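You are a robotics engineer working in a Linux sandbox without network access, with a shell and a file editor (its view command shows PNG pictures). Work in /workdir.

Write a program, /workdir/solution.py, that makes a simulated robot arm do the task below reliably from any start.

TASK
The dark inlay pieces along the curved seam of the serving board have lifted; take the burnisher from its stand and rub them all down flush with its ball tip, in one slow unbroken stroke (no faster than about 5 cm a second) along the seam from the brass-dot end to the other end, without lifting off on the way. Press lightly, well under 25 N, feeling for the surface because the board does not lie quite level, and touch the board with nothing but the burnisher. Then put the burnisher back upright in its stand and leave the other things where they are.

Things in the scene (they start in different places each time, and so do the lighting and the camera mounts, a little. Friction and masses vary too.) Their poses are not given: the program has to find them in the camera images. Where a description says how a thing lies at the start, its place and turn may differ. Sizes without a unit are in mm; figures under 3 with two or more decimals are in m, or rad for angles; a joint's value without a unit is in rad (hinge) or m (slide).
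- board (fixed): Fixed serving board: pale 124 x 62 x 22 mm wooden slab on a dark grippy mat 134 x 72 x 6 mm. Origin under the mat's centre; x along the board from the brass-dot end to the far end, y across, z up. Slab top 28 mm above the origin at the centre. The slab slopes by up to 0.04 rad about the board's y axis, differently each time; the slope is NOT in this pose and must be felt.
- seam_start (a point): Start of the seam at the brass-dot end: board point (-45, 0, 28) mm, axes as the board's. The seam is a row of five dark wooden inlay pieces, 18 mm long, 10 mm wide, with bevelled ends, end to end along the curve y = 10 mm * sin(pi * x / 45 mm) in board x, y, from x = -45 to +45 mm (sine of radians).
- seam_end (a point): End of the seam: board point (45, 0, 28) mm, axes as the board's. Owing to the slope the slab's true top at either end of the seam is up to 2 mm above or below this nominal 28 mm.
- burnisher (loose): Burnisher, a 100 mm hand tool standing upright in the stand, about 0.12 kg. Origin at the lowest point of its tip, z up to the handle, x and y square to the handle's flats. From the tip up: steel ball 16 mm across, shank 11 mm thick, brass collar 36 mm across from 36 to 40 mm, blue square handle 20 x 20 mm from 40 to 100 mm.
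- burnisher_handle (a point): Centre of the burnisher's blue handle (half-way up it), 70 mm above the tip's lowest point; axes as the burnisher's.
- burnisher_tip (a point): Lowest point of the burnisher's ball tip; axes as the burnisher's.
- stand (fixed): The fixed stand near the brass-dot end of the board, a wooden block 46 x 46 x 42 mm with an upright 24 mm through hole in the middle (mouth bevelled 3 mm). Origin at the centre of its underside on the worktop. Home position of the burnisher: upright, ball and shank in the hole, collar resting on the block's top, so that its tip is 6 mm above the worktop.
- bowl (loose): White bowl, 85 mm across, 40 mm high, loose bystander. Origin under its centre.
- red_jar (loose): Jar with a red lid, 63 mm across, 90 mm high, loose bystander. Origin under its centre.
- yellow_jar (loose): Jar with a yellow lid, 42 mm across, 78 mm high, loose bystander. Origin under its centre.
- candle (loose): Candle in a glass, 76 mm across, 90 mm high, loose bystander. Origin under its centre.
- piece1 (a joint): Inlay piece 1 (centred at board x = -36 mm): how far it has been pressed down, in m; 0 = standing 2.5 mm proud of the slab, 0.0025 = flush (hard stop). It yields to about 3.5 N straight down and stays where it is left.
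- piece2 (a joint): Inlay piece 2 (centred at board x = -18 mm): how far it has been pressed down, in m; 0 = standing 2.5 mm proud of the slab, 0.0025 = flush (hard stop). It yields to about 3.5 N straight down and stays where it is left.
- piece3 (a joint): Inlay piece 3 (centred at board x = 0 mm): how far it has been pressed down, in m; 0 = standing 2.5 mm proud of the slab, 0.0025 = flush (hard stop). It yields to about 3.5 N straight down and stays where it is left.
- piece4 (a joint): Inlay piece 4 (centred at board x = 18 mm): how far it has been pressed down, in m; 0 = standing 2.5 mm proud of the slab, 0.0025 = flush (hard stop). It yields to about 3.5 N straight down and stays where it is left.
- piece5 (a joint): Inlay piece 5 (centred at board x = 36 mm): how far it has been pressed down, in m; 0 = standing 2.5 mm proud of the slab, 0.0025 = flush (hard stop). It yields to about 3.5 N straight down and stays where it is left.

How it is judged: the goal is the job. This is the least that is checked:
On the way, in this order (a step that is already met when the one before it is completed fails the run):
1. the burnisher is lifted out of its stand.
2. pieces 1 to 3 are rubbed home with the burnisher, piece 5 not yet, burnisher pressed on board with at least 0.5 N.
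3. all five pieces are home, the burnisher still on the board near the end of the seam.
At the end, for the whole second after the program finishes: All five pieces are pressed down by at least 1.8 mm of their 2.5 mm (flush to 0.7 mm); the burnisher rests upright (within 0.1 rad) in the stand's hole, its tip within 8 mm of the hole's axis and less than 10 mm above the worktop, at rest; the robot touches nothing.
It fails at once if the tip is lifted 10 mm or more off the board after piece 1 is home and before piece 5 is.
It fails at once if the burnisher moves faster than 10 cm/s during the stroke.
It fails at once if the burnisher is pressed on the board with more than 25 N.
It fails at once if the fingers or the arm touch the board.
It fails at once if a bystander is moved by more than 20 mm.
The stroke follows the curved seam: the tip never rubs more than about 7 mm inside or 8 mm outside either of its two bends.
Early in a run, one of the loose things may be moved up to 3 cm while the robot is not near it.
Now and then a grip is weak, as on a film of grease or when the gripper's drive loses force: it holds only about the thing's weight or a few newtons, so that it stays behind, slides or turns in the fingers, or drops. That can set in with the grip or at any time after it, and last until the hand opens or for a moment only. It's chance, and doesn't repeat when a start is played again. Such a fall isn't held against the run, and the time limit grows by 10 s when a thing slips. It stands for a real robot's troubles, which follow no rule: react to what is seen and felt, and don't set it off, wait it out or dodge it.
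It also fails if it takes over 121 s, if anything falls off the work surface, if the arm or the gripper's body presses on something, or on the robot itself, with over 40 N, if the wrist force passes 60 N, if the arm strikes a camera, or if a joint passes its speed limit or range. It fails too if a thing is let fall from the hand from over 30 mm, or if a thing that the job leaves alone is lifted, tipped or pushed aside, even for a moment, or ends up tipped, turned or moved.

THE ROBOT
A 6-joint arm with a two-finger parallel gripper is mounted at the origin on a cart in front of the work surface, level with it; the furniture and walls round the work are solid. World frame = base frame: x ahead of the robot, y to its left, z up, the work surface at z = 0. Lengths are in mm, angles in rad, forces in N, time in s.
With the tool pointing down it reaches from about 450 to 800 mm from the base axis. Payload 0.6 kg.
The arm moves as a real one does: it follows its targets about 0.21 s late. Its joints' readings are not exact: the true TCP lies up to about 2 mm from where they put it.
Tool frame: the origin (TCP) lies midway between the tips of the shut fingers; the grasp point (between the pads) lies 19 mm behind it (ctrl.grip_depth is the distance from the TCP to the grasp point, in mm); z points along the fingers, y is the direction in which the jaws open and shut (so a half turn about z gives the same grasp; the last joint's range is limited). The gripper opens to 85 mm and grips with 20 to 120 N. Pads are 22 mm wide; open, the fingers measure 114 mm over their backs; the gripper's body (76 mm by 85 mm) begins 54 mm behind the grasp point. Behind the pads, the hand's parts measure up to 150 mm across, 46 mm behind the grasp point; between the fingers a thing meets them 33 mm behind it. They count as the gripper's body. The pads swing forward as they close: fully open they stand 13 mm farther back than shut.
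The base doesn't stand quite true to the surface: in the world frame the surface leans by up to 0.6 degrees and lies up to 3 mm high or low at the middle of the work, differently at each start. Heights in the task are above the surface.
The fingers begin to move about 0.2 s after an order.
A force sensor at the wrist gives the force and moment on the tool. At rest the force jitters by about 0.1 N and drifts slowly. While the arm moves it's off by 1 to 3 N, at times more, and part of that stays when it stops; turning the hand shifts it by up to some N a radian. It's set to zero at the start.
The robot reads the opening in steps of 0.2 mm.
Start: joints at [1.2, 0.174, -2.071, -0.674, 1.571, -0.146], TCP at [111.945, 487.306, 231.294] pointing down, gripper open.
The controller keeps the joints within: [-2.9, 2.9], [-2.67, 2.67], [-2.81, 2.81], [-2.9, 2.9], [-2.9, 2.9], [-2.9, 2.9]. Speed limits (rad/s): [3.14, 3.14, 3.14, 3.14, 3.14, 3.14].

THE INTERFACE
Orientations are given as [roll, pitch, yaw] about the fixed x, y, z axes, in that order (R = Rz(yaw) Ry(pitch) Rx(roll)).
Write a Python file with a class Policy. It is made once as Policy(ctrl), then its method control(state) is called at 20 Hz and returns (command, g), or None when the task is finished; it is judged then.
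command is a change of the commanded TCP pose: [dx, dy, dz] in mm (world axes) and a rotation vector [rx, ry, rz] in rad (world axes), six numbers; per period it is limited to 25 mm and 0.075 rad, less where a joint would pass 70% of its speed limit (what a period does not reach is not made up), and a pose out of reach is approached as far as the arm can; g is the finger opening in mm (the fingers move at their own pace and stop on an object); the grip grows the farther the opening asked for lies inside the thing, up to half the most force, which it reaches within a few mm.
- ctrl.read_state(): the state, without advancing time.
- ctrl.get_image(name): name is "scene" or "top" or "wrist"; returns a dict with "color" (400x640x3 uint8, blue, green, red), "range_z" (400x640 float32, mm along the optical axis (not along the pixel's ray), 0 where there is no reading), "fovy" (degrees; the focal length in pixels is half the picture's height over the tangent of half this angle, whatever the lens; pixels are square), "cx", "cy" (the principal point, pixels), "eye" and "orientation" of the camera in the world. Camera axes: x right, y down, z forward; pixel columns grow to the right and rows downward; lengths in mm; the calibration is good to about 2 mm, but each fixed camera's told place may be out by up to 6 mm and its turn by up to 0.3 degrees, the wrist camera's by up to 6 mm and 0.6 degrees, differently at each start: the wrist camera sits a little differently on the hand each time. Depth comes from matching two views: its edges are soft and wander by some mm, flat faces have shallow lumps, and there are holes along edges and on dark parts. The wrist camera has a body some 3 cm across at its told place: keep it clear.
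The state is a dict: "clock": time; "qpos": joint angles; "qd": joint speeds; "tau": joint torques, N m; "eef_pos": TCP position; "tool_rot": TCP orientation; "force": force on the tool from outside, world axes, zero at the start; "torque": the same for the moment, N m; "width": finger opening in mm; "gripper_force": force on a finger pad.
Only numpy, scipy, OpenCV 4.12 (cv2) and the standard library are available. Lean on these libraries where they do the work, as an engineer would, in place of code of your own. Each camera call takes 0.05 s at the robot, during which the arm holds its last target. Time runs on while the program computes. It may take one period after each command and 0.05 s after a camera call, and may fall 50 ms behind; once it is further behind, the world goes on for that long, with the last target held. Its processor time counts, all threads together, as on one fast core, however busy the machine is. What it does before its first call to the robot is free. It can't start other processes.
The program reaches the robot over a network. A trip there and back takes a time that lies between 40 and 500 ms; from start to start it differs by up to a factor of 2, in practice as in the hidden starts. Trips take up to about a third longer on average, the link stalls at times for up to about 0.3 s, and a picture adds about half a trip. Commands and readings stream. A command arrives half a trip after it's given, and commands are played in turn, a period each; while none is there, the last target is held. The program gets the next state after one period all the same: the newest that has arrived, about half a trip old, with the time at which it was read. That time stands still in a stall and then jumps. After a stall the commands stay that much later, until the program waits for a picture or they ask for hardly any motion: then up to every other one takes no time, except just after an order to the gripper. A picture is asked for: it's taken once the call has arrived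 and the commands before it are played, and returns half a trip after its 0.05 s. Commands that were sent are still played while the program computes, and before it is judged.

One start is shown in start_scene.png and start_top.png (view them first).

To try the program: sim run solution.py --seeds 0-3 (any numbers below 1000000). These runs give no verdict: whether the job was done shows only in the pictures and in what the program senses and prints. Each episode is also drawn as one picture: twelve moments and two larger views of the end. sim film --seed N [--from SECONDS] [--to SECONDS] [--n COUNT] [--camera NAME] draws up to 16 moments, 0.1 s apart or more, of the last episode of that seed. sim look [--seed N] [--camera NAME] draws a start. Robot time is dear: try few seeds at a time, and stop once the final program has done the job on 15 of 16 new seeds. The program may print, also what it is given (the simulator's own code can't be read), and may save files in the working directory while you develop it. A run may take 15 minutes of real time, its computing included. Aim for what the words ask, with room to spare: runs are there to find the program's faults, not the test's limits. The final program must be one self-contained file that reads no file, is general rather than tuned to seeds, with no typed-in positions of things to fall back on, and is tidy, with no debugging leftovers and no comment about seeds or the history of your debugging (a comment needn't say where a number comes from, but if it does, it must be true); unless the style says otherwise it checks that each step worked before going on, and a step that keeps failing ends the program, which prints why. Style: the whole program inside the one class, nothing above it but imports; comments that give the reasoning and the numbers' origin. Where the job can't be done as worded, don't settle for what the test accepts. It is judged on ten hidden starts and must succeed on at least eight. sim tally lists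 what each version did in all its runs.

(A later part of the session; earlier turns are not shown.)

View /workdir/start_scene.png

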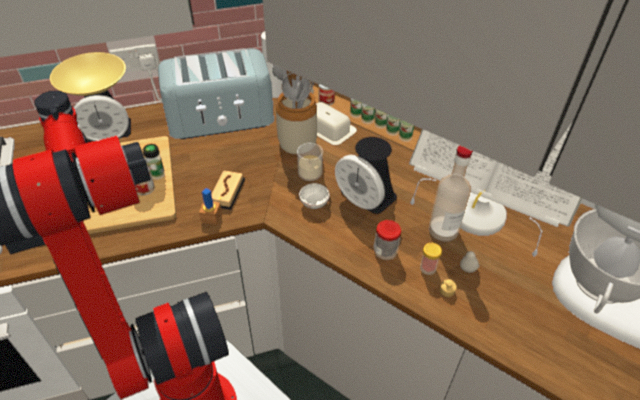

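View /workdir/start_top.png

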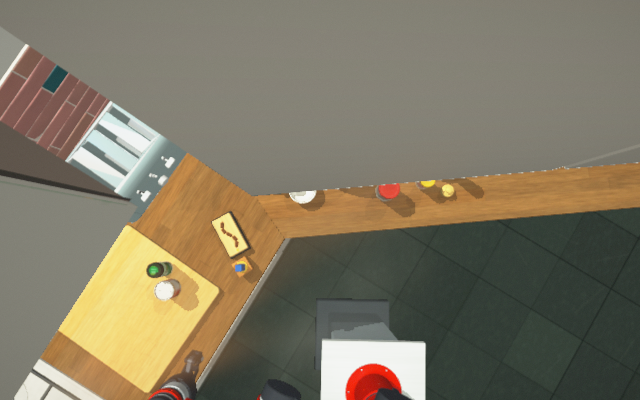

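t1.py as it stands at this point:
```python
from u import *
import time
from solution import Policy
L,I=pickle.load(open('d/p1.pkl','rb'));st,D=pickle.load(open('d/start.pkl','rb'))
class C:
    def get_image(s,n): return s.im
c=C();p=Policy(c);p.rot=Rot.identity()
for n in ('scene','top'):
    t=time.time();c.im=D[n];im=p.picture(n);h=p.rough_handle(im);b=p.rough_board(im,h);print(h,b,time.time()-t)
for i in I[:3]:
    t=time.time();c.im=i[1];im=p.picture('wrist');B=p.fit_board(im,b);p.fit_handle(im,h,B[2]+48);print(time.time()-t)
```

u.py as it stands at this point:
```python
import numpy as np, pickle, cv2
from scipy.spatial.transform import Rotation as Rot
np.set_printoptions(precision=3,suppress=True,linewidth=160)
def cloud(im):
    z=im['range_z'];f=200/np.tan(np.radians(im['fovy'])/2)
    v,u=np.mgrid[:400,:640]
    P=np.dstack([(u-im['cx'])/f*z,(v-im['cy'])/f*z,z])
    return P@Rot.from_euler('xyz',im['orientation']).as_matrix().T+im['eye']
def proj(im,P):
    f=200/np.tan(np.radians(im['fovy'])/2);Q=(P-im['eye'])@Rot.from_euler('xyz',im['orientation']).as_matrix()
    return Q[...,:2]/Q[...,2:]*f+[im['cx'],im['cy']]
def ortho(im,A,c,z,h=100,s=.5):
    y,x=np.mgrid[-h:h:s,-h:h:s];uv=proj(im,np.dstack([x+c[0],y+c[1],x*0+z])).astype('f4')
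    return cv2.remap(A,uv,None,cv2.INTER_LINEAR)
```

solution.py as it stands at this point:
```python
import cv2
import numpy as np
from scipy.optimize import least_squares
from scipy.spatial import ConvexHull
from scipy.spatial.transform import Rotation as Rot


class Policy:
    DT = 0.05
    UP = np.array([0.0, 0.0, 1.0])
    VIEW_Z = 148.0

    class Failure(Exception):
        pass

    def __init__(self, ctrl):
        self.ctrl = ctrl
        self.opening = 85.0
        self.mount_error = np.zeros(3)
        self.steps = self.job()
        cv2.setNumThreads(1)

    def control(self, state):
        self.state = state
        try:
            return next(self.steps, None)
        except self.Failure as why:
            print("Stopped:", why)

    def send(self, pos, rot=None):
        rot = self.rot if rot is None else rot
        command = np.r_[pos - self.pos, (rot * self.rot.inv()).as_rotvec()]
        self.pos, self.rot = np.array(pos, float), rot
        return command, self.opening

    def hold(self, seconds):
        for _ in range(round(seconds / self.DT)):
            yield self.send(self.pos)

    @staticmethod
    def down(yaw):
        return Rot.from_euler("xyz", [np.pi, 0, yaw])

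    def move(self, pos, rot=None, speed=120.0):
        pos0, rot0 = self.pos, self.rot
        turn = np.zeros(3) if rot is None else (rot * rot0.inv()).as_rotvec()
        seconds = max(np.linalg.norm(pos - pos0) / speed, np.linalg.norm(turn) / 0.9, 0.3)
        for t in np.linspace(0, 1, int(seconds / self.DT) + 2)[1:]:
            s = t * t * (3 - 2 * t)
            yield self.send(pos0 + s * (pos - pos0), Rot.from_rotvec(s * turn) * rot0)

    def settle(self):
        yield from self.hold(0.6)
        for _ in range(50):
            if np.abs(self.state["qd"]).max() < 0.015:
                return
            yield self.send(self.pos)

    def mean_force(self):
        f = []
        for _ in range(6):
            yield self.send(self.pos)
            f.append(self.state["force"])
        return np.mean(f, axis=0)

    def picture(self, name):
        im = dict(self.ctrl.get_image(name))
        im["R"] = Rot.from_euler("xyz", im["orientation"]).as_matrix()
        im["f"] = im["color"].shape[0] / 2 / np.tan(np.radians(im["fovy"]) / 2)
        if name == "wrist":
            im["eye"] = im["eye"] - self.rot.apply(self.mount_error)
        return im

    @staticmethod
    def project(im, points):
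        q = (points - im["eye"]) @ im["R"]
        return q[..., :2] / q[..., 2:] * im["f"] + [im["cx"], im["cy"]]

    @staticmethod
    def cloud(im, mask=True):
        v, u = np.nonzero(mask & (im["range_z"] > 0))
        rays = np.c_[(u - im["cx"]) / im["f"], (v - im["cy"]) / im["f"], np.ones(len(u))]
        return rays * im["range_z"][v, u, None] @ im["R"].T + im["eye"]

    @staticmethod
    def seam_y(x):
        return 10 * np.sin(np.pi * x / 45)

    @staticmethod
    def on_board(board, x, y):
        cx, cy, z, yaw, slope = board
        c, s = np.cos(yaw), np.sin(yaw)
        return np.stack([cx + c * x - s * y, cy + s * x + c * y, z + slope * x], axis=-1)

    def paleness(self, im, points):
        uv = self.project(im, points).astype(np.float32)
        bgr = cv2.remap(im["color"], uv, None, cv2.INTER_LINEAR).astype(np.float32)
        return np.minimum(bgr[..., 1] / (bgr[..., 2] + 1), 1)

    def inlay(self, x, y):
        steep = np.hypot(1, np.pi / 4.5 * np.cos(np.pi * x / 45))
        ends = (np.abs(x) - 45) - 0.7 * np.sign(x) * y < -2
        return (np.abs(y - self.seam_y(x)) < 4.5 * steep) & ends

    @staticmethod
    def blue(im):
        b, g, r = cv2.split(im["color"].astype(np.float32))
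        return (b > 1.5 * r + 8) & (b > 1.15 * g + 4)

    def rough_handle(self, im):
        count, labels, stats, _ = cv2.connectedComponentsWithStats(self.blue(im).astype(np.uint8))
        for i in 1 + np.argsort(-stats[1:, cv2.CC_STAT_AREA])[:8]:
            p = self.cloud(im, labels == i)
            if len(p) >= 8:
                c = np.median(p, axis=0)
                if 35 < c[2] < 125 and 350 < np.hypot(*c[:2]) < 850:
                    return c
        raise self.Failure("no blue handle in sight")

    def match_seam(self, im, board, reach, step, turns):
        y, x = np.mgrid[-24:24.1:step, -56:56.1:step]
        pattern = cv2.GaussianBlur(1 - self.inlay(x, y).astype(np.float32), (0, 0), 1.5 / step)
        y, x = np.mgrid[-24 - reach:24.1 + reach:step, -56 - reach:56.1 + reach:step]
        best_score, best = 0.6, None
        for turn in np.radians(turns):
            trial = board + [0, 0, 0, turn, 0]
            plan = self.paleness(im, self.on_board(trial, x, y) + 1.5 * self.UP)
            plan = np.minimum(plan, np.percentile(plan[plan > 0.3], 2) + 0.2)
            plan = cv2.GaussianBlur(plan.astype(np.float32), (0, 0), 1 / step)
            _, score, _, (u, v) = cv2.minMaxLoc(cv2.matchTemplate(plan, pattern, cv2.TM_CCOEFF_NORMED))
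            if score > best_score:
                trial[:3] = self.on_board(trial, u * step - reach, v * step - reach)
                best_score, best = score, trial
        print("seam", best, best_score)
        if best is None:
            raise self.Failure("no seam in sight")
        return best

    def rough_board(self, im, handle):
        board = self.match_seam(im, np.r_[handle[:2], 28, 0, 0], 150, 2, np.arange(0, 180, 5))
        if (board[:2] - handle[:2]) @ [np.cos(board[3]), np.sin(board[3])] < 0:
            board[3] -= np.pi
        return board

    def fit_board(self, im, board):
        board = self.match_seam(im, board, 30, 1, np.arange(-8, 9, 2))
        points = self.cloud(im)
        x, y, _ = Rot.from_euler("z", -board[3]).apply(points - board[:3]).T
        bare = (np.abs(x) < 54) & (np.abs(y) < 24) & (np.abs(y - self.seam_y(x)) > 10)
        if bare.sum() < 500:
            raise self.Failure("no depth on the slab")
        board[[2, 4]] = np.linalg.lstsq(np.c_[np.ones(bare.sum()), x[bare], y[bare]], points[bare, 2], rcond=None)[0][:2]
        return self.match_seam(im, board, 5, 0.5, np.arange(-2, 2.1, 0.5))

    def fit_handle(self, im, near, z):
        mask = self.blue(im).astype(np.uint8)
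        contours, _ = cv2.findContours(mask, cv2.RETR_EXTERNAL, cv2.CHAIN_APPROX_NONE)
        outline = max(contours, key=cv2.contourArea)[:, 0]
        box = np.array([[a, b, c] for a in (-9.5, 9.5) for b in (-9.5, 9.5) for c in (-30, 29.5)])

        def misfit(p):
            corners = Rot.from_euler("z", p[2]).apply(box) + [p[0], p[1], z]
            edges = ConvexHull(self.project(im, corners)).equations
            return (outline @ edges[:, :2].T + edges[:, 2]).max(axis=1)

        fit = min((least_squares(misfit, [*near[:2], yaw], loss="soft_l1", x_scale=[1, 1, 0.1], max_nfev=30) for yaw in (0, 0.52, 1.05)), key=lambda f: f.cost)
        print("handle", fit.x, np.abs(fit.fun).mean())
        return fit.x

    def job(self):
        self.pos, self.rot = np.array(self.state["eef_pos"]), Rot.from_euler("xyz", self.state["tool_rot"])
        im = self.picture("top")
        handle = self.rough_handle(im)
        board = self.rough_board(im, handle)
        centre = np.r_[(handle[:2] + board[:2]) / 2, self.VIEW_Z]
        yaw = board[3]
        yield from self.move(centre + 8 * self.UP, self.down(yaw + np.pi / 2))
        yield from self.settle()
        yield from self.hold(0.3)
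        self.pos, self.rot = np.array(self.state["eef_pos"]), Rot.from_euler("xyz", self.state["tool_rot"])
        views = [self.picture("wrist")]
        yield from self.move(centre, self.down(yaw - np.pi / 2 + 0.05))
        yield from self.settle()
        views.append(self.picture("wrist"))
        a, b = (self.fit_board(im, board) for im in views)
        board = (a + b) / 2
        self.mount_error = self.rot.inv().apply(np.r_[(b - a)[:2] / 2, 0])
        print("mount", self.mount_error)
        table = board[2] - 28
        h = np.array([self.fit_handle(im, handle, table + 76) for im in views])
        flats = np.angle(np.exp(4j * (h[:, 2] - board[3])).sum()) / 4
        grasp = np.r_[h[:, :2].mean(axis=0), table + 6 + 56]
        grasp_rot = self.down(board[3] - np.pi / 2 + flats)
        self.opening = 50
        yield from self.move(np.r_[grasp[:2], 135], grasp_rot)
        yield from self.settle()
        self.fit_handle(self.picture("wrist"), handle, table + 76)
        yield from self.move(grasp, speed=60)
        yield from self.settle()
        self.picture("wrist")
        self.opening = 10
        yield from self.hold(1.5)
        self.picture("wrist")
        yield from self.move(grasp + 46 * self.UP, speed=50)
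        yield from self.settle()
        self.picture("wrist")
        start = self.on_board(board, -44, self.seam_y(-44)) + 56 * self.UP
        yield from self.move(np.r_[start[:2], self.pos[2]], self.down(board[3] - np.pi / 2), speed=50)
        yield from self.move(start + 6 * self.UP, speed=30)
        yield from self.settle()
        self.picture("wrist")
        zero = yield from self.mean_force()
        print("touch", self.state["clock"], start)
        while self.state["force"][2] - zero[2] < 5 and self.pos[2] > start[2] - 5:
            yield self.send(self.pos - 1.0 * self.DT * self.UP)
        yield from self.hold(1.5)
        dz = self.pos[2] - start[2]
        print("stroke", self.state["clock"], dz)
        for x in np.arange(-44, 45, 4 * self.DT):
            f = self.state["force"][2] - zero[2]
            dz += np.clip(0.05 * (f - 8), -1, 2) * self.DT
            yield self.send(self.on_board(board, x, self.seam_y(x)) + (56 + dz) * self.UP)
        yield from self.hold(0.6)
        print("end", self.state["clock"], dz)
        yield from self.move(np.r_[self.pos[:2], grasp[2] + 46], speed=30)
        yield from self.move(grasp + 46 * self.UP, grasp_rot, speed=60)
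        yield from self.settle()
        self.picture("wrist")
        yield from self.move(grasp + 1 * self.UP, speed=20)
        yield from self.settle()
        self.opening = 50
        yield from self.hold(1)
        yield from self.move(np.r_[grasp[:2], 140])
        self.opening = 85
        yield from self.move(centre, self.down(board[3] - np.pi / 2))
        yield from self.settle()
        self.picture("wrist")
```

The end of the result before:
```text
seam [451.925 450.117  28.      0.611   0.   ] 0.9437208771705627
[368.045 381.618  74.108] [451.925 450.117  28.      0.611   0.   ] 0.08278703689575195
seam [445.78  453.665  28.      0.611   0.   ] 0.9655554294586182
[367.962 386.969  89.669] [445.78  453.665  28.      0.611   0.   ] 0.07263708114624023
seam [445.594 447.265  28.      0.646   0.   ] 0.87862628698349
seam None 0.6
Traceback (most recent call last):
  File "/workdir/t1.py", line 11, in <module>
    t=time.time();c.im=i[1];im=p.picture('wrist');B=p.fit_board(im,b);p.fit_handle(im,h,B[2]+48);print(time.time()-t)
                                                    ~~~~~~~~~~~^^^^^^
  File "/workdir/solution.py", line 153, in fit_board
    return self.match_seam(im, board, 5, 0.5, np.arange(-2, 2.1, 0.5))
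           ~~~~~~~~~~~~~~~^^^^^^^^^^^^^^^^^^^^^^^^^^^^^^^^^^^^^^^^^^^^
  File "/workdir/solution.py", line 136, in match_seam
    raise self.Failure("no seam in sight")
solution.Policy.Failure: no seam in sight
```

```bash
cd /workdir; python3 - <<'E'
s=open('solution.py').read()
s=s.replace("x, y, _ = Rot.from_euler","x, y, z = Rot.from_euler").replace("(np.abs(y - self.seam_y(x)) > 10)","(np.abs(z) < 18) & (np.abs(y - self.seam_y(x)) > 10)")
s=s.replace("""        board[[2, 4]] = np.linalg.lstsq(np.c_[np.ones(bare.sum()), x[bare], y[bare]], points[bare, 2], rcond=None)[0][:2]
""","""        terms = np.c_[np.ones(bare.sum()), x[bare], y[bare]]
        plane = least_squares(lambda p: terms @ p - points[bare, 2], [board[2], 0, 0], loss="soft_l1").x
        board[[2, 4]] = plane[:2]
""")
open('solution.py','w').write(s)
E
python3 t1.py
```

```text
seam [451.925 450.117  28.      0.611   0.   ] 0.9437208771705627
[368.045 381.618  74.108] [451.925 450.117  28.      0.611   0.   ] 0.09273362159729004
seam [445.78  453.665  28.      0.611   0.   ] 0.9655554294586182
[367.962 386.969  89.669] [445.78  453.665  28.      0.611   0.   ] 0.08102631568908691
seam [445.594 447.265  28.      0.646   0.   ] 0.87862628698349
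seam [445.304 447.672  31.152   0.62   -0.034] 0.8906238079071045
handle [364.862 384.527   0.99 ] 0.8669976394338216
0.10148501396179199
seam [450.409 440.876  28.      0.646   0.   ] 0.961275041103363
seam [449.421 441.4    31.397   0.62   -0.033] 0.9652312994003296
handle [368.432 377.994   1.32 ] 1.4322591063747245
0.09270572662353516
seam [451.351 452.683  28.      0.611   0.   ] 0.9598509669303894
seam [452.222 451.462  31.264   0.62   -0.031] 0.9664918184280396
handle [371.608 388.142  -0.088] 3.9439119991269096
0.09108328819274902
```

```bash
cd /workdir; python3 -c "
from u import *
from solution import Policy
L,I=pickle.load(open('d/p1.pkl','rb'))
rows=[]
for (st,im),(u,v) in zip(I,[(325,300),(230,220),(430,220),(335,225)]):
    c=im['color'][v-50:v+50,u-50:u+50];m=Policy.blue(im)[v-50:v+50,u-50:u+50]
    f=c.astype('f4');r=cv2.applyColorMap(np.clip((f[...,0]/(f[...,1]+1)-.8)*255,0,255).astype('u1'),cv2.COLORMAP_TURBO)
    rows.append(cv2.resize(np.vstack([c,np.dstack([m*255]*3).astype('u1'),r]),None,fx=4,fy=4,interpolation=0))
print(I[2][1]['color'][205,398:430:3])
cv2.imwrite('m1.png',np.hstack(rows))"
```

View /workdir/m1.png

```text
[[ 59 113 157]
 [ 79  64  77]
 [ 87  69  77]
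 [ 97  72  76]
 [107  76  76]
 [106  75  74]
 [106  75  74]
 [106  75  73]
 [106  75  72]
 [106  74  70]
 [106  74  69]]
```

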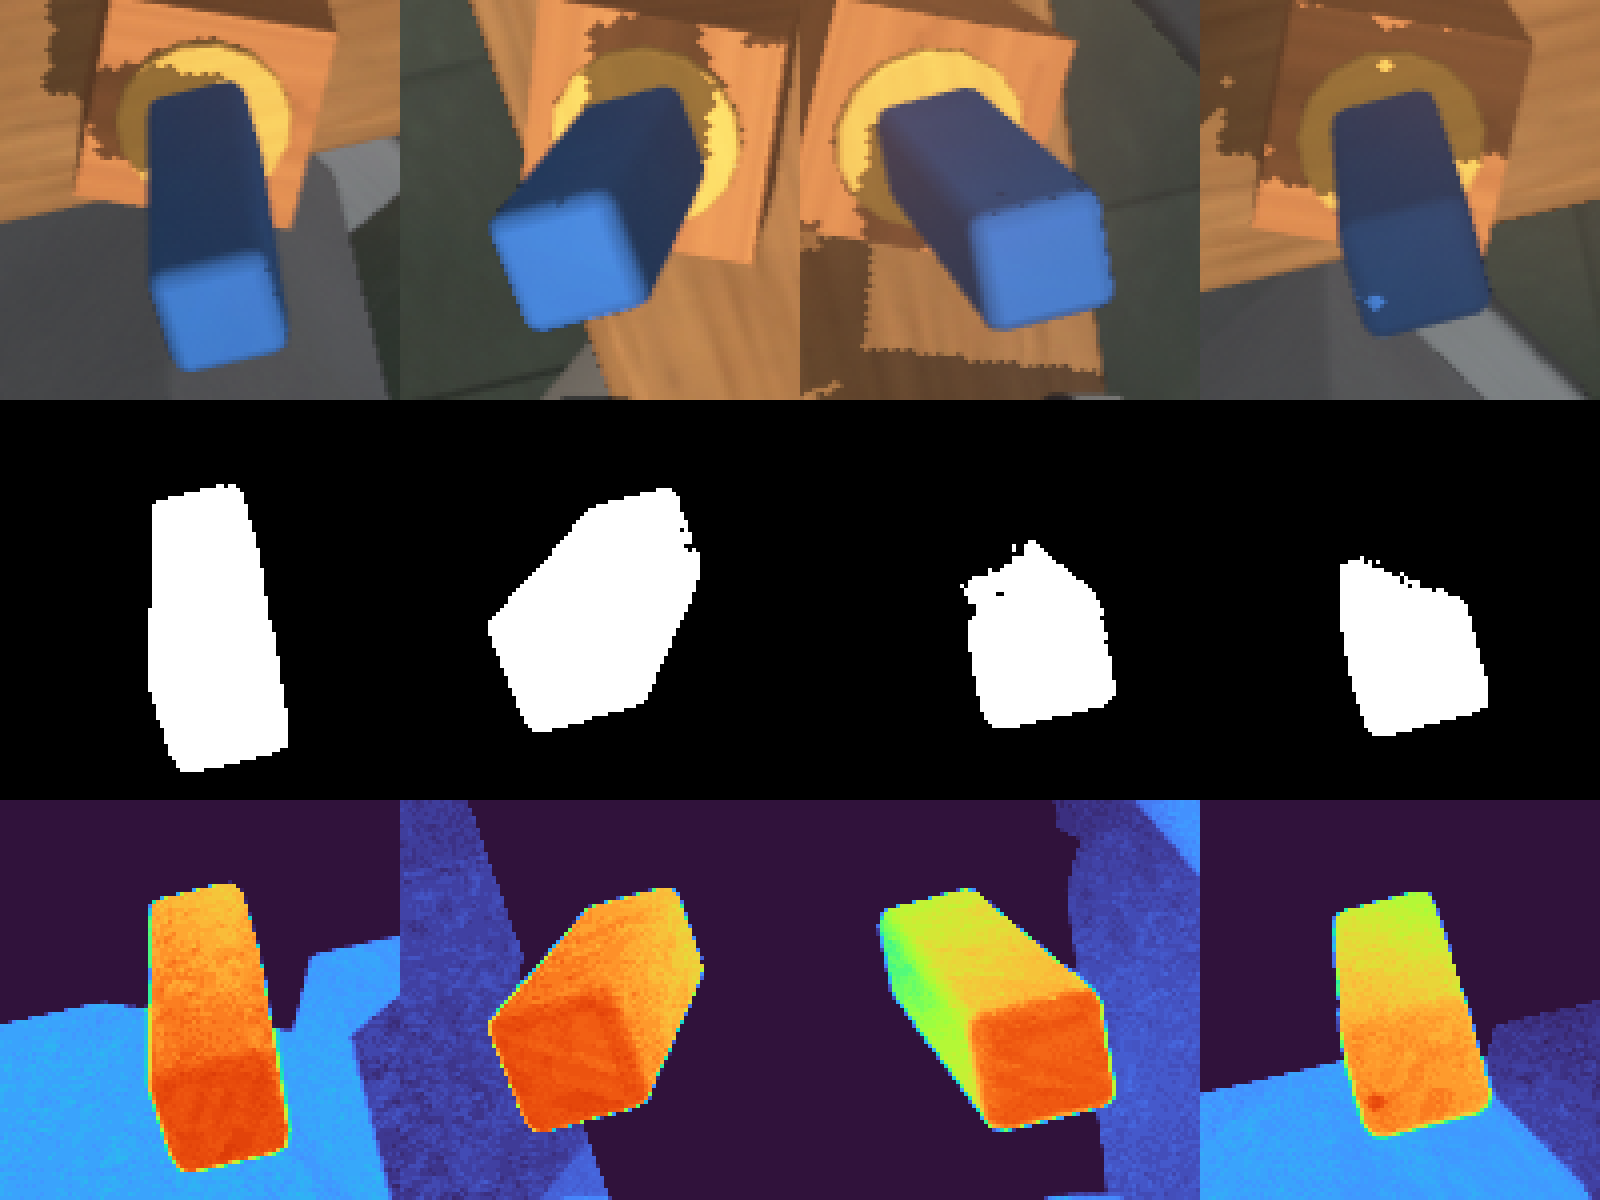

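```bash
cd /workdir; sed -i 's/return (b > 1.5 \* r + 8) & (b > 1.15 \* g + 4)/return (b > 1.15 * g + 4) \& (b > 0.9 * r)/' solution.py
cat >> t1.py <<'E'
rows=[]
for i,(u,v) in zip(I,[(325,300),(230,220),(430,220),(335,225)]):
    c.im=i[1];im=p.picture('wrist');q=p.fit_handle(im,h,B[2]+48)
    box = np.array([[a, b, c] for a in (-10, 10) for b in (-10, 10) for c in (-30, 30)])
    uv=p.project(im,Rot.from_euler('z',q[2]).apply(box)+[*q[:2],B[2]+48])
    k=cv2.resize(im['color'][v-50:v+50,u-50:u+50],None,fx=4,fy=4,interpolation=0)
    for a in (uv-[u-50,v-50]+.5)*4: cv2.circle(k,tuple(a.astype(int)),3,(0,255,0),-1)
    rows.append(k); P=p.cloud(im,p.blue(im));print(np.percentile(P[:,2],[70,80,90,95]))
cv2.imwrite('m1.png',np.hstack(rows))
E
python3 t1.py | grep -v seam
```

View /workdir/m1.png

```text
[367.649 381.804  73.518] [451.038 447.518  28.      0.611   0.   ] 0.10253548622131348
[367.777 388.16   88.89 ] [445.595 454.856  28.      0.611   0.   ] 0.0818185806274414
handle [364.767 384.501   1.008] 0.7588879539139911
0.11021304130554199
handle [368.514 378.179   1.261] 1.326118441456173
0.10584044456481934
handle [370.944 388.89   -0.322] 1.153102891665824
0.09112310409545898
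handle [364.865 384.608  -0.566] 0.7655534891049373
[108.067 109.353 109.916 110.278]
handle [368.53  378.121   1.258] 1.3153249734602246
[108.692 109.276 109.783 110.143]
handle [370.944 388.89   -0.322] 1.153102891665824
[108.707 109.292 109.789 110.204]
handle [364.981 384.602  -0.51 ] 0.9521698235011177
[109.177 109.618 110.061 110.366]
```

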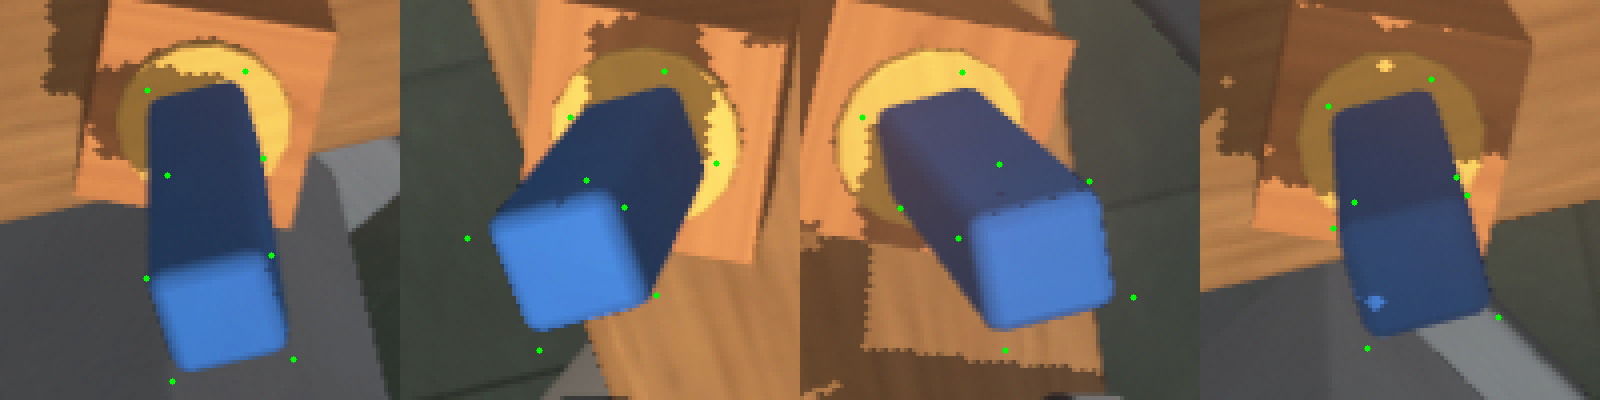

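```bash
cd /workdir; python3 - <<'E'
s=open('solution.py').read()
s=s.replace("for a in (-9.5, 9.5) for b in (-9.5, 9.5) for c in (-30, 29.5)","for a in (-8, 8) for b in (-8, 8) for c in (-28, 28)")
s=s.replace("edges[:, 2]).max(axis=1)","edges[:, 2]).max(axis=1) - p[3]").replace("[*near[:2], yaw], loss","[*near[:2], yaw, 2], loss").replace("x_scale=[1, 1, 0.1]","x_scale=[1, 1, 0.1, 1]")
open('solution.py','w').write(s)
E
python3 t1.py | grep handle
```

```text
handle [364.098 384.004  -0.481   1.608] 0.4161842025259067
handle [368.794 377.961   1.072   1.614] 0.30935104306881656
handle [370.404 388.562   1.061   1.465] 0.34689745640119213
handle [364.15  384.065   1.09    1.596] 0.41640646118385266
handle [368.811 377.893   1.07    1.626] 0.3100150197675471
handle [370.404 388.562   1.061   1.465] 0.34689745640119213
handle [364.717 384.226   1.059   1.831] 0.495748689203962
```

```bash
cd /workdir; cat > plot.py <<'E'
from u import *
import sys
L,I=pickle.load(open(sys.argv[1],'rb'))
t0,t1,k=(float(a) for a in sys.argv[2:5])
for st,p,r,g in L[::int(k)]:
    if t0<=st['clock']<=t1: print('%.2f'%st['clock'],p.round(2),(st['eef_pos']).round(2),st['force'].round(1),st['torque'].round(2),'%.0f %.1f %.1f'%(g,st['width'],st['gripper_force']))
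W=[i[2]['color'].copy() for i in I if i[0]=='wrist'];T=[i[1]['clock'] for i in I if i[0]=='wrist']
for w,t in zip(W,T): cv2.putText(w,'%.1f'%t,(5,30),0,1,(0,255,0),2)
W+=[W[0]*0]*(-len(W)%3)
cv2.imwrite('m1.png',np.vstack([np.hstack(W[i:i+3]) for i in range(0,len(W),3)]))
E
cat solution.py harness.txt > dbg.py; sim run dbg.py --seeds 1; python3 plot.py $(ls -t d/r*.pkl|head -1) 17 200 7
```

View /workdir/m1.png

```text
seed 1: ran (69.29 s, 0.28 s of it while the program computed)
  peaks (forces smoothed over 0.04 s; joint_speed as a share of its limit): {'wrist_N': 10.0, 'joint_speed': 0.43}
  printed:
    seam [445.595 454.856  28.      0.611   0.   ] 0.965932309627533
    seam [450.027 440.666  28.      0.646   0.   ] 0.9549530148506165
    seam [448.342 441.307  31.343   0.62   -0.033] 0.9654655456542969
    seam [452.313 452.236  28.      0.611   0.   ] 0.9656231999397278
    seam [452.894 451.421  31.412   0.62   -0.031] 0.9662512540817261
    mount [-2.596 -4.901 -0.   ]
    handle [367.915 378.107   1.064   1.504] 0.3205242085882984
    handle [371.27  388.533   1.044   1.481] 0.42352474318323996
    handle [369.31  383.264  -0.547   1.796] 0.5875012228474024
    touch 23.875 [415.202 420.245  88.797]
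    stroke 33.125 -1.6499999999995651
    end 55.9 -1.3600027663144465
    saved d/r3809.pkl
seed 1 drawn, picture: /workdir/pics/film_3_1.png
1 run
17.99 [369.59 383.32  79.51] [369.81 383.34  65.51] [-4.8  1.3  0.8] [-0.07  0.07 -0.03] 10 19.4 60.4
18.33 [369.59 383.32 103.5 ] [369.81 383.35  65.51] [-4.8  1.2  0.8] [-0.07  0.07 -0.04] 10 19.4 60.4
18.69 [369.59 383.32 111.38] [368.99 382.74  76.79] [-4.5  0.9 -0.9] [-0.02  0.05 -0.03] 10 19.4 60.2
19.01 [369.59 383.32 111.38] [369.63 383.24  94.2 ] [-5.   1.5 -1.3] [-0.01  0.01 -0.04] 10 19.4 60.2
19.36 [369.59 383.32 111.38] [369.75 383.33 109.95] [-4.4  1.6 -1.3] [ 0.01  0.03 -0.05] 10 19.4 60.2
20.44 [376.72 389.09 111.38] [369.67 383.27 111.35] [-4.6  1.4 -1.4] [-0.01  0.01 -0.04] 10 19.4 60.2
20.78 [395.24 404.09 111.38] [369.68 383.27 111.35] [-4.7  1.1 -1.4] [-0.    0.03 -0.04] 10 19.4 60.2
21.15 [411.82 417.51 111.38] [376.05 388.3  111.69] [-4.7  1.7 -2.2] [-0.02  0.05 -0.05] 10 19.4 60.2
21.38 [415.2  420.25 108.79] [385.66 395.87 111.43] [-5.   1.2 -1.4] [-0.02  0.04 -0.07] 10 19.4 60.2
21.83 [415.2  420.25  96.03] [408.42 413.78 111.04] [-4.6  2.7 -0.4] [ 0.01  0.01 -0.06] 10 19.4 60.2
22.21 [415.2  420.25  94.8 ] [414.91 419.57 109.34] [-4.5  2.9 -1.1] [ 0.01  0.01 -0.05] 10 19.4 60.2
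22.55 [415.2  420.25  94.8 ] [415.32 420.2   98.3 ] [-4.8  2.8 -1.5] [-0.01  0.02 -0.05] 10 19.4 60.2
23.62 [415.2  420.25  94.8 ] [415.28 420.2   94.78] [-4.7  2.9 -0.8] [-0.    0.03 -0.05] 10 19.4 60.2
24.06 [415.2  420.25  94.65] [415.28 420.2   94.77] [-4.7  3.1 -1.1] [-0.01  0.03 -0.07] 10 19.4 60.2
24.42 [415.2  420.25  94.3 ] [415.28 420.2   94.77] [-4.7  3.2 -1. ] [-0.01  0.02 -0.06] 10 19.4 60.2
24.73 [415.2  420.25  93.95] [415.28 420.2   94.65] [-4.7  3.2 -0.8] [ 0.01  0.03 -0.06] 10 19.4 60.2
25.11 [415.2  420.25  93.6 ] [415.25 420.17  94.26] [-4.6  3.  -1. ] [ 0.    0.02 -0.06] 10 19.4 60.2
25.44 [415.2  420.25  93.25] [415.3  420.22  93.97] [-4.7  3.  -0.9] [-0.01  0.02 -0.06] 10 19.4 60.2
25.77 [415.2  420.25  92.9 ] [415.28 420.2   93.66] [-4.6  3.2 -1. ] [ 0.    0.04 -0.07] 10 19.4 60.2
26.13 [415.2  420.25  92.55] [415.26 420.18  93.24] [-4.8  2.9 -1.3] [ 0.02  0.03 -0.07] 10 19.4 60.2
26.52 [415.2  420.25  92.2 ] [415.31 420.22  92.9 ] [-4.8  3.  -1.3] [ 0.    0.03 -0.06] 10 19.4 60.2
26.80 [415.2  420.25  91.85] [415.26 420.18  92.52] [-4.9  2.6 -1. ] [ 0.    0.03 -0.06] 10 19.4 60.2
27.20 [415.2  420.25  91.5 ] [415.31 420.22  92.22] [-4.7  2.7 -1.1] [-0.    0.03 -0.06] 10 19.4 60.2
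27.57 [415.2  420.25  91.15] [415.27 420.19  91.79] [-4.7  2.9 -1.2] [-0.    0.03 -0.05] 10 19.4 60.2
27.86 [415.2  420.25  90.8 ] [415.28 420.2   91.52] [-4.8  2.8 -1.1] [ 0.    0.02 -0.06] 10 19.4 60.2
28.13 [415.2  420.25  90.45] [415.28 420.2   91.25] [-4.6  2.9 -1.1] [ 0.    0.03 -0.05] 10 19.4 60.2
28.48 [415.2  420.25  90.1 ] [415.28 420.2   90.9 ] [-4.7  2.7 -1.1] [-0.01  0.03 -0.05] 10 19.4 60.2
28.95 [415.2  420.25  89.75] [415.27 420.2   90.44] [-4.6  2.9 -1.2] [-0.01  0.03 -0.05] 10 19.4 60.2
29.32 [415.2  420.25  89.4 ] [415.28 420.2   90.04] [-4.8  2.7 -1.5] [ 0.    0.03 -0.04] 10 19.4 60.2
29.68 [415.2  420.25  89.05] [415.28 420.2   89.7 ] [-4.6  2.8 -1.3] [-0.    0.03 -0.05] 10 19.4 60.2
29.97 [415.2  420.25  88.7 ] [415.28 420.2   89.4 ] [-4.6  2.9 -1. ] [ 0.01  0.03 -0.06] 10 19.4 60.2
30.33 [415.2  420.25  88.35] [415.31 420.23  89.12] [-5.2  2.7 -0.6] [-0.03  0.09 -0.05] 10 19.4 60.2
30.62 [415.2  420.25  88.  ] [415.36 420.32  89.01] [-5.6  2.3  1. ] [-0.18  0.27 -0.05] 10 19.4 60.5
31.07 [415.2  420.25  87.65] [415.39 420.39  88.57] [-5.9  2.2  2.4] [-0.21  0.36 -0.06] 10 19.4 60.7
31.36 [415.2  420.25  87.3 ] [415.38 420.38  88.28] [-5.9  2.1  2.8] [-0.17  0.32 -0.05] 10 19.4 60.7
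31.76 [415.2  420.25  87.15] [415.44 420.46  88.09] [-7.1  1.4  5.7] [-0.42  0.64 -0.05] 10 19.4 61.1
32.10 [415.2  420.25  87.15] [415.58 420.67  88.04] [-7.5  1.4  6.2] [-0.35  0.67 -0.07] 10 19.4 61.2
32.45 [415.2  420.25  87.15] [415.64 420.74  88.03] [-7.7  1.3  6.8] [-0.38  0.71 -0.05] 10 19.4 61.3
32.83 [415.2  420.25  87.15] [415.64 420.75  88.03] [-7.6  1.2  7.1] [-0.41  0.74 -0.05] 10 19.4 61.3
33.17 [415.45 420.25  87.14] [415.64 420.75  88.03] [-7.7  1.2  7. ] [-0.41  0.73 -0.07] 10 19.4 61.3
33.45 [417.15 420.27  87.09] [415.64 420.74  88.03] [-7.5  1.3  6.9] [-0.4   0.75 -0.05] 10 19.4 61.3
33.83 [418.84 420.31  87.05] [415.65 420.76  88.  ] [-8.   1.1  7.6] [-0.46  0.83 -0.07] 10 19.4 61.4
34.17 [420.52 420.37  87.02] [416.47 421.29  87.96] [-8.4  1.7  7.7] [-0.27  0.95 -0.05] 10 19.4 61.4
34.54 [422.17 420.46  86.97] [418.08 421.57  87.95] [-7.6  2.9  6.9] [-0.01  0.76 -0.06] 10 19.4 61.3
34.85 [423.8  420.58  86.91] [419.75 421.53  87.92] [-6.9  2.8  5.9] [ 0.04  0.57 -0.06] 10 19.4 61.2
35.27 [425.41 420.75  86.85] [421.75 421.5   87.87] [-6.5  3.   5.8] [ 0.03  0.45 -0.08] 10 19.4 61.1
35.61 [426.97 420.96  86.78] [423.34 421.57  87.82] [-6.5  2.6  5.8] [ 0.01  0.44 -0.05] 10 19.4 61.1
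35.97 [428.5  421.23  86.72] [425.   421.71  87.76] [-6.7  2.7  6.2] [ 0.01  0.45 -0.06] 10 19.4 61.1
36.30 [429.99 421.56  86.65] [426.53 421.89  87.71] [-6.7  2.9  6. ] [-0.01  0.43 -0.08] 10 19.4 61.1
36.53 [431.43 421.95  86.59] [427.57 422.05  87.67] [-6.7  2.6  6.1] [-0.05  0.48 -0.07] 10 19.4 61.1
37.02 [432.82 422.41  86.53] [429.74 422.42  87.56] [-6.2  2.4  6.3] [-0.04  0.38 -0.05] 10 19.4 61.2
37.37 [434.16 422.94  86.47] [431.02 422.72  87.48] [-7.4  2.   7.6] [-0.3   0.71 -0.06] 10 19.4 61.3
37.71 [435.45 423.55  86.45] [432.25 423.12  87.43] [-8.2  1.3  8.1] [-0.42  0.86 -0.05] 10 19.4 61.5
38.02 [436.68 424.23  86.43] [433.52 423.5   87.38] [-7.9  1.1  8.3] [-0.44  0.83 -0.07] 10 19.4 61.5
38.42 [437.86 424.98  86.4 ] [435.11 424.11  87.33] [-7.4  1.1  7.9] [-0.44  0.74 -0.06] 10 19.4 61.5
38.77 [438.99 425.82  86.37] [436.47 424.74  87.3 ] [-6.9  1.5  7.9] [-0.37  0.59 -0.06] 10 19.4 61.4
38.92 [440.05 426.73  86.32] [437.03 425.04  87.29] [-6.9  1.5  7.1] [-0.33  0.53 -0.06] 10 19.4 61.3
39.48 [441.07 427.72  86.27] [438.81 426.12  87.24] [-6.4  1.8  6.7] [-0.28  0.42 -0.06] 10 19.4 61.3
39.68 [442.03 428.79  86.22] [439.31 426.48  87.22] [-6.1  1.9  6.7] [-0.25  0.37 -0.06] 10 19.4 61.3
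40.15 [442.94 429.92  86.16] [440.8  427.58  87.16] [-6.3  1.9  6.6] [-0.25  0.37 -0.07] 10 19.4 61.3
40.48 [443.8  431.13  86.11] [441.9  428.4   87.12] [-6.3  1.8  6.6] [-0.26  0.36 -0.06] 10 19.4 61.3
40.86 [444.61 432.4   86.06] [443.13 429.34  87.06] [-6.2  1.8  6.9] [-0.26  0.35 -0.06] 10 19.4 61.3
41.16 [445.38 433.73  86.01] [444.11 430.12  87.01] [-5.8  1.7  6.9] [-0.29  0.36 -0.07] 10 19.4 61.3
41.57 [446.11 435.12  85.96] [445.25 431.38  86.93] [-5.8  1.6  7.1] [-0.31  0.26 -0.06] 10 19.4 61.2
41.90 [446.8  436.56  85.91] [446.07 432.51  86.84] [-5.7  1.4  6.5] [-0.34  0.21 -0.05] 10 19.4 61.2
42.27 [447.46 438.05  85.86] [446.92 433.83  86.75] [-5.6  1.1  7.3] [-0.45  0.27 -0.07] 10 19.4 61.2
42.56 [448.09 439.57  85.81] [447.55 434.92  86.72] [-5.8  1.2  6.7] [-0.43  0.23 -0.07] 10 19.4 61.2
42.96 [448.71 441.12  85.78] [448.46 436.18  86.71] [-7.  -0.9  8.6] [-0.92  0.54 -0.05] 10 19.4 61.5
43.28 [449.3  442.7   85.76] [449.28 437.38  86.67] [-6.7 -0.6  8.6] [-0.94  0.44 -0.06] 10 19.4 61.5
43.67 [449.88 444.3   85.73] [450.11 439.09  86.64] [-5.8 -0.5  7.9] [-0.83  0.26 -0.06] 10 19.4 61.4
43.98 [450.45 445.9   85.69] [450.62 440.61  86.61] [-5.3  0.3  7.3] [-0.64  0.16 -0.06] 10 19.4 61.4
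44.37 [451.03 447.51  85.64] [451.2  442.53  86.59] [-5.2  0.8  6.7] [-0.49  0.14 -0.07] 10 19.4 61.3
44.71 [451.6  449.12  85.59] [451.72 444.14  86.55] [-5.4  0.8  6.4] [-0.5   0.14 -0.06] 10 19.4 61.3
45.07 [452.19 450.71  85.53] [452.29 445.81  86.51] [-5.3  0.9  6.8] [-0.46  0.13 -0.06] 10 19.4 61.3
45.40 [452.79 452.27  85.48] [452.83 447.35  86.46] [-5.1  0.8  7. ] [-0.44  0.12 -0.06] 10 19.4 61.3
45.73 [453.41 453.82  85.43] [453.38 448.9   86.43] [-5.3  0.5  6.6] [-0.46  0.14 -0.06] 10 19.4 61.3
46.11 [454.05 455.32  85.38] [453.99 450.63  86.34] [-5.4  1.6  6.5] [-0.39  0.12 -0.07] 10 19.4 61.3
46.47 [454.73 456.79  85.33] [454.56 452.17  86.22] [-5.4  1.4  7.2] [-0.43  0.12 -0.08] 10 19.4 61.3
46.77 [455.44 458.21  85.28] [455.13 453.47  86.17] [-5.5  0.6  7.1] [-0.48  0.19 -0.06] 10 19.4 61.3
47.13 [456.18 459.57  85.27] [455.8  454.77  86.17] [-6.8 -0.6  8.9] [-0.88  0.47 -0.07] 10 19.4 61.6
47.50 [456.97 460.88  85.26] [456.52 456.31  86.12] [-6.5 -0.8  9.1] [-0.86  0.47 -0.06] 10 19.4 61.6
47.87 [457.8  462.13  85.24] [457.27 457.9   86.09] [-6.2  0.   8.7] [-0.73  0.39 -0.04] 10 19.4 61.5
48.18 [458.68 463.3   85.22] [457.93 459.22  86.07] [-5.5  0.5  8. ] [-0.61  0.32 -0.06] 10 19.4 61.4
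48.43 [459.61 464.41  85.19] [458.47 460.22  86.04] [-5.9  0.8  7.7] [-0.52  0.29 -0.07] 10 19.4 61.4
48.89 [460.6  465.44  85.15] [459.53 461.91  86.01] [-5.7  1.   7.5] [-0.43  0.23 -0.07] 10 19.4 61.4
49.26 [461.63 466.4   85.11] [460.4  463.17  85.96] [-5.7  1.1  7.7] [-0.44  0.3  -0.07] 10 19.4 61.4
49.58 [462.72 467.28  85.07] [461.22 464.23  85.92] [-5.9  1.2  7.4] [-0.4   0.32 -0.06] 10 19.4 61.4
49.97 [463.87 468.08  85.04] [462.25 465.39  85.86] [-6.1  1.2  7.8] [-0.35  0.31 -0.06] 10 19.4 61.4
50.23 [465.08 468.8   85.  ] [462.97 466.14  85.83] [-6.1  1.1  7.8] [-0.37  0.37 -0.08] 10 19.4 61.4
50.65 [466.33 469.45  84.97] [464.21 467.27  85.74] [-6.1  1.4  8. ] [-0.31  0.37 -0.05] 10 19.4 61.4
50.99 [467.64 470.02  84.94] [465.11 468.11  85.66] [-7.   1.1  8.7] [-0.42  0.56 -0.06] 10 19.4 61.5
51.36 [469.01 470.52  84.93] [465.91 469.12  85.61] [-8.   0.4  9.5] [-0.52  0.9  -0.05] 10 19.4 61.6
51.62 [470.42 470.95  84.93] [466.64 469.87  85.58] [-8.2  0.9  9. ] [-0.45  0.88 -0.06] 10 19.4 61.6
51.99 [471.88 471.32  84.92] [467.68 470.8   85.53] [-8.5  1.1  9.4] [-0.45  0.94 -0.05] 10 19.4 61.6
52.38 [473.39 471.62  84.91] [468.9  471.64  85.49] [-8.   1.5  8.8] [-0.31  0.92 -0.04] 10 19.4 61.6
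52.62 [474.93 471.86  84.89] [469.84 472.05  85.47] [-8.1  1.6  8.8] [-0.23  0.9  -0.06] 10 19.4 61.5
53.02 [476.51 472.05  84.86] [471.67 472.47  85.43] [-7.4  2.7  7.4] [-0.02  0.61 -0.07] 10 19.4 61.4
53.42 [478.13 472.2   84.82] [473.51 472.74  85.4 ] [-7.   2.8  7.5] [-0.02  0.54 -0.04] 10 19.4 61.3
53.78 [479.77 472.31  84.77] [475.12 472.94  85.35] [-6.9  2.8  7. ] [-0.01  0.49 -0.06] 10 19.4 61.3
54.17 [481.44 472.39  84.73] [476.86 473.14  85.3 ] [-6.9  2.4  7.2] [-0.04  0.53 -0.06] 10 19.4 61.3
54.47 [483.12 472.44  84.68] [478.23 473.26  85.25] [-6.7  2.6  6.9] [ 0.    0.51 -0.06] 10 19.4 61.3
54.88 [484.82 472.47  84.64] [480.15 473.38  85.19] [-6.5  2.6  6.8] [ 0.02  0.5  -0.05] 10 19.4 61.3
55.23 [486.52 472.49  84.59] [481.86 473.4   85.09] [-6.6  3.   6.6] [ 0.02  0.45 -0.09] 10 19.4 61.3
55.57 [487.01 472.49  84.57] [483.41 473.46  84.98] [-6.4  3.1  6.9] [ 0.01  0.52 -0.07] 10 19.4 61.3
55.85 [487.01 472.49  84.57] [484.72 473.53  84.93] [-7.2  2.8  7.3] [ 0.01  0.56 -0.06] 10 19.4 61.3
56.25 [487.01 472.49  93.58] [486.41 473.56  84.88] [-6.5  3.   6.7] [ 0.07  0.48 -0.06] 10 19.4 61.3
56.60 [487.01 472.49 107.99] [486.51 473.56  84.88] [-6.7  2.9  7.2] [ 0.07  0.48 -0.05] 10 19.4 61.3
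56.85 [485.79 471.57 111.38] [485.08 471.08  85.39] [-5.4  3.1 -1. ] [-0.02  0.04 -0.07] 10 19.4 60.3
57.18 [474.8  463.22 111.38] [486.8  472.14 102.09] [-4.9  3.5 -1.1] [-0.01  0.03 -0.06] 10 19.4 60.3
57.64 [455.52 448.58 111.38] [486.29 471.69 111.54] [-4.6  3.1 -0.8] [-0.01 -0.   -0.07] 10 19.4 60.3
58.02 [431.82 430.58 111.38] [475.24 463.13 111.49] [-5.2  3.3 -1.1] [ 0.    0.02 -0.07] 10 19.4 60.3
58.34 [407.57 412.16 111.38] [459.08 450.6  111.65] [-4.9  3.2 -1.1] [-0.01  0.   -0.05] 10 19.4 60.2
58.67 [386.64 396.26 111.38] [437.48 434.29 112.09] [-4.8  1.6 -0.4] [ 0.01  0.05 -0.05] 10 19.4 60.2
59.04 [372.88 385.82 111.38] [412.74 415.53 112.6 ] [-4.9  1.6 -1.2] [-0.    0.02 -0.05] 10 19.4 60.2
59.41 [369.59 383.32 111.38] [389.99 398.49 112.12] [-5.   0.6 -0.8] [-0.02  0.04 -0.03] 10 19.4 60.2
59.70 [369.59 383.32 111.38] [377.36 389.09 111.69] [-4.8  2.1 -0.7] [-0.02  0.03 -0.04] 10 19.4 60.2
60.12 [369.59 383.32 111.31] [370.07 383.58 111.45] [-4.8  1.6 -1.2] [-0.01  0.02 -0.03] 10 19.4 60.2
61.08 [369.59 383.32 107.77] [369.65 383.27 111.36] [-4.8  1.  -1.1] [-0.01  0.04 -0.05] 10 19.4 60.2
61.50 [369.59 383.32 100.14] [369.77 383.36 111.51] [-5.  1. -1.] [-0.01  0.03 -0.05] 10 19.4 60.2
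61.86 [369.59 383.32  90.34] [369.79 383.38 108.89] [-4.8  1.4 -0.3] [-0.01  0.02 -0.03] 10 19.4 60.2
62.13 [369.59 383.32  80.27] [369.69 383.31 103.55] [-4.4  1.4 -0.9] [-0.02  0.02 -0.03] 10 19.4 60.2
62.51 [369.59 383.32  71.83] [369.71 383.31  93.79] [-4.7  1.3 -1. ] [ 0.    0.03 -0.04] 10 19.4 60.2
62.91 [369.59 383.32  66.93] [369.71 383.31  82.29] [-4.5  1.7 -1. ] [-0.02  0.02 -0.04] 10 19.4 60.2
63.20 [369.59 383.32  66.38] [369.7  383.3   74.76] [-4.1  1.3 -0.7] [-0.01  0.03 -0.05] 10 19.4 60.2
63.60 [369.59 383.32  66.38] [369.67 383.28  67.86] [-4.9  1.5 -0.8] [-0.03  0.01 -0.05] 10 19.4 60.2
63.95 [369.59 383.32  66.38] [369.7 383.3  66.5] [-4.6  1.5 -0.8] [-0.01  0.02 -0.05] 50 19.4 60.2
64.29 [369.59 383.32  66.38] [369.66 383.28  66.39] [-4.6  1.4 -0.8] [-0.02  0.02 -0.05] 50 19.4 60.2
64.64 [369.59 383.32  66.38] [370.02 383.55  66.82] [-4.2  1.4  0.7] [-0.01  0.   -0.03] 50 49.9 0.0
64.99 [369.59 383.32  98.95] [369.92 383.46  66.64] [-4.5  1.4  0.5] [-0.01  0.02 -0.03] 50 49.9 0.0
65.31 [369.59 383.32 140.  ] [369.92 383.44  66.61] [-4.6  1.6  0.5] [-0.    0.03 -0.03] 50 49.9 0.0
65.69 [398.67 413.26 146.27] [369.04 382.72  88.5 ] [-3.6  3.1 -0.1] [-0.01  0.02 -0.04] 85 49.9 0.0
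66.02 [406.69 421.51 148.  ] [369.72 383.34 132.04] [-5.3  0.6  1.1] [-0.02  0.04 -0.03] 85 49.9 0.0
66.37 [406.69 421.51 148.  ] [387.14 401.28 143.52] [-4.6  2.   0.8] [-0.    0.03 -0.04] 85 81.2 0.0
66.72 [406.69 421.51 148.  ] [405.09 419.83 147.25] [-4.9  2.7  0.3] [ 0.01  0.02 -0.06] 85 85.1 0.0
```

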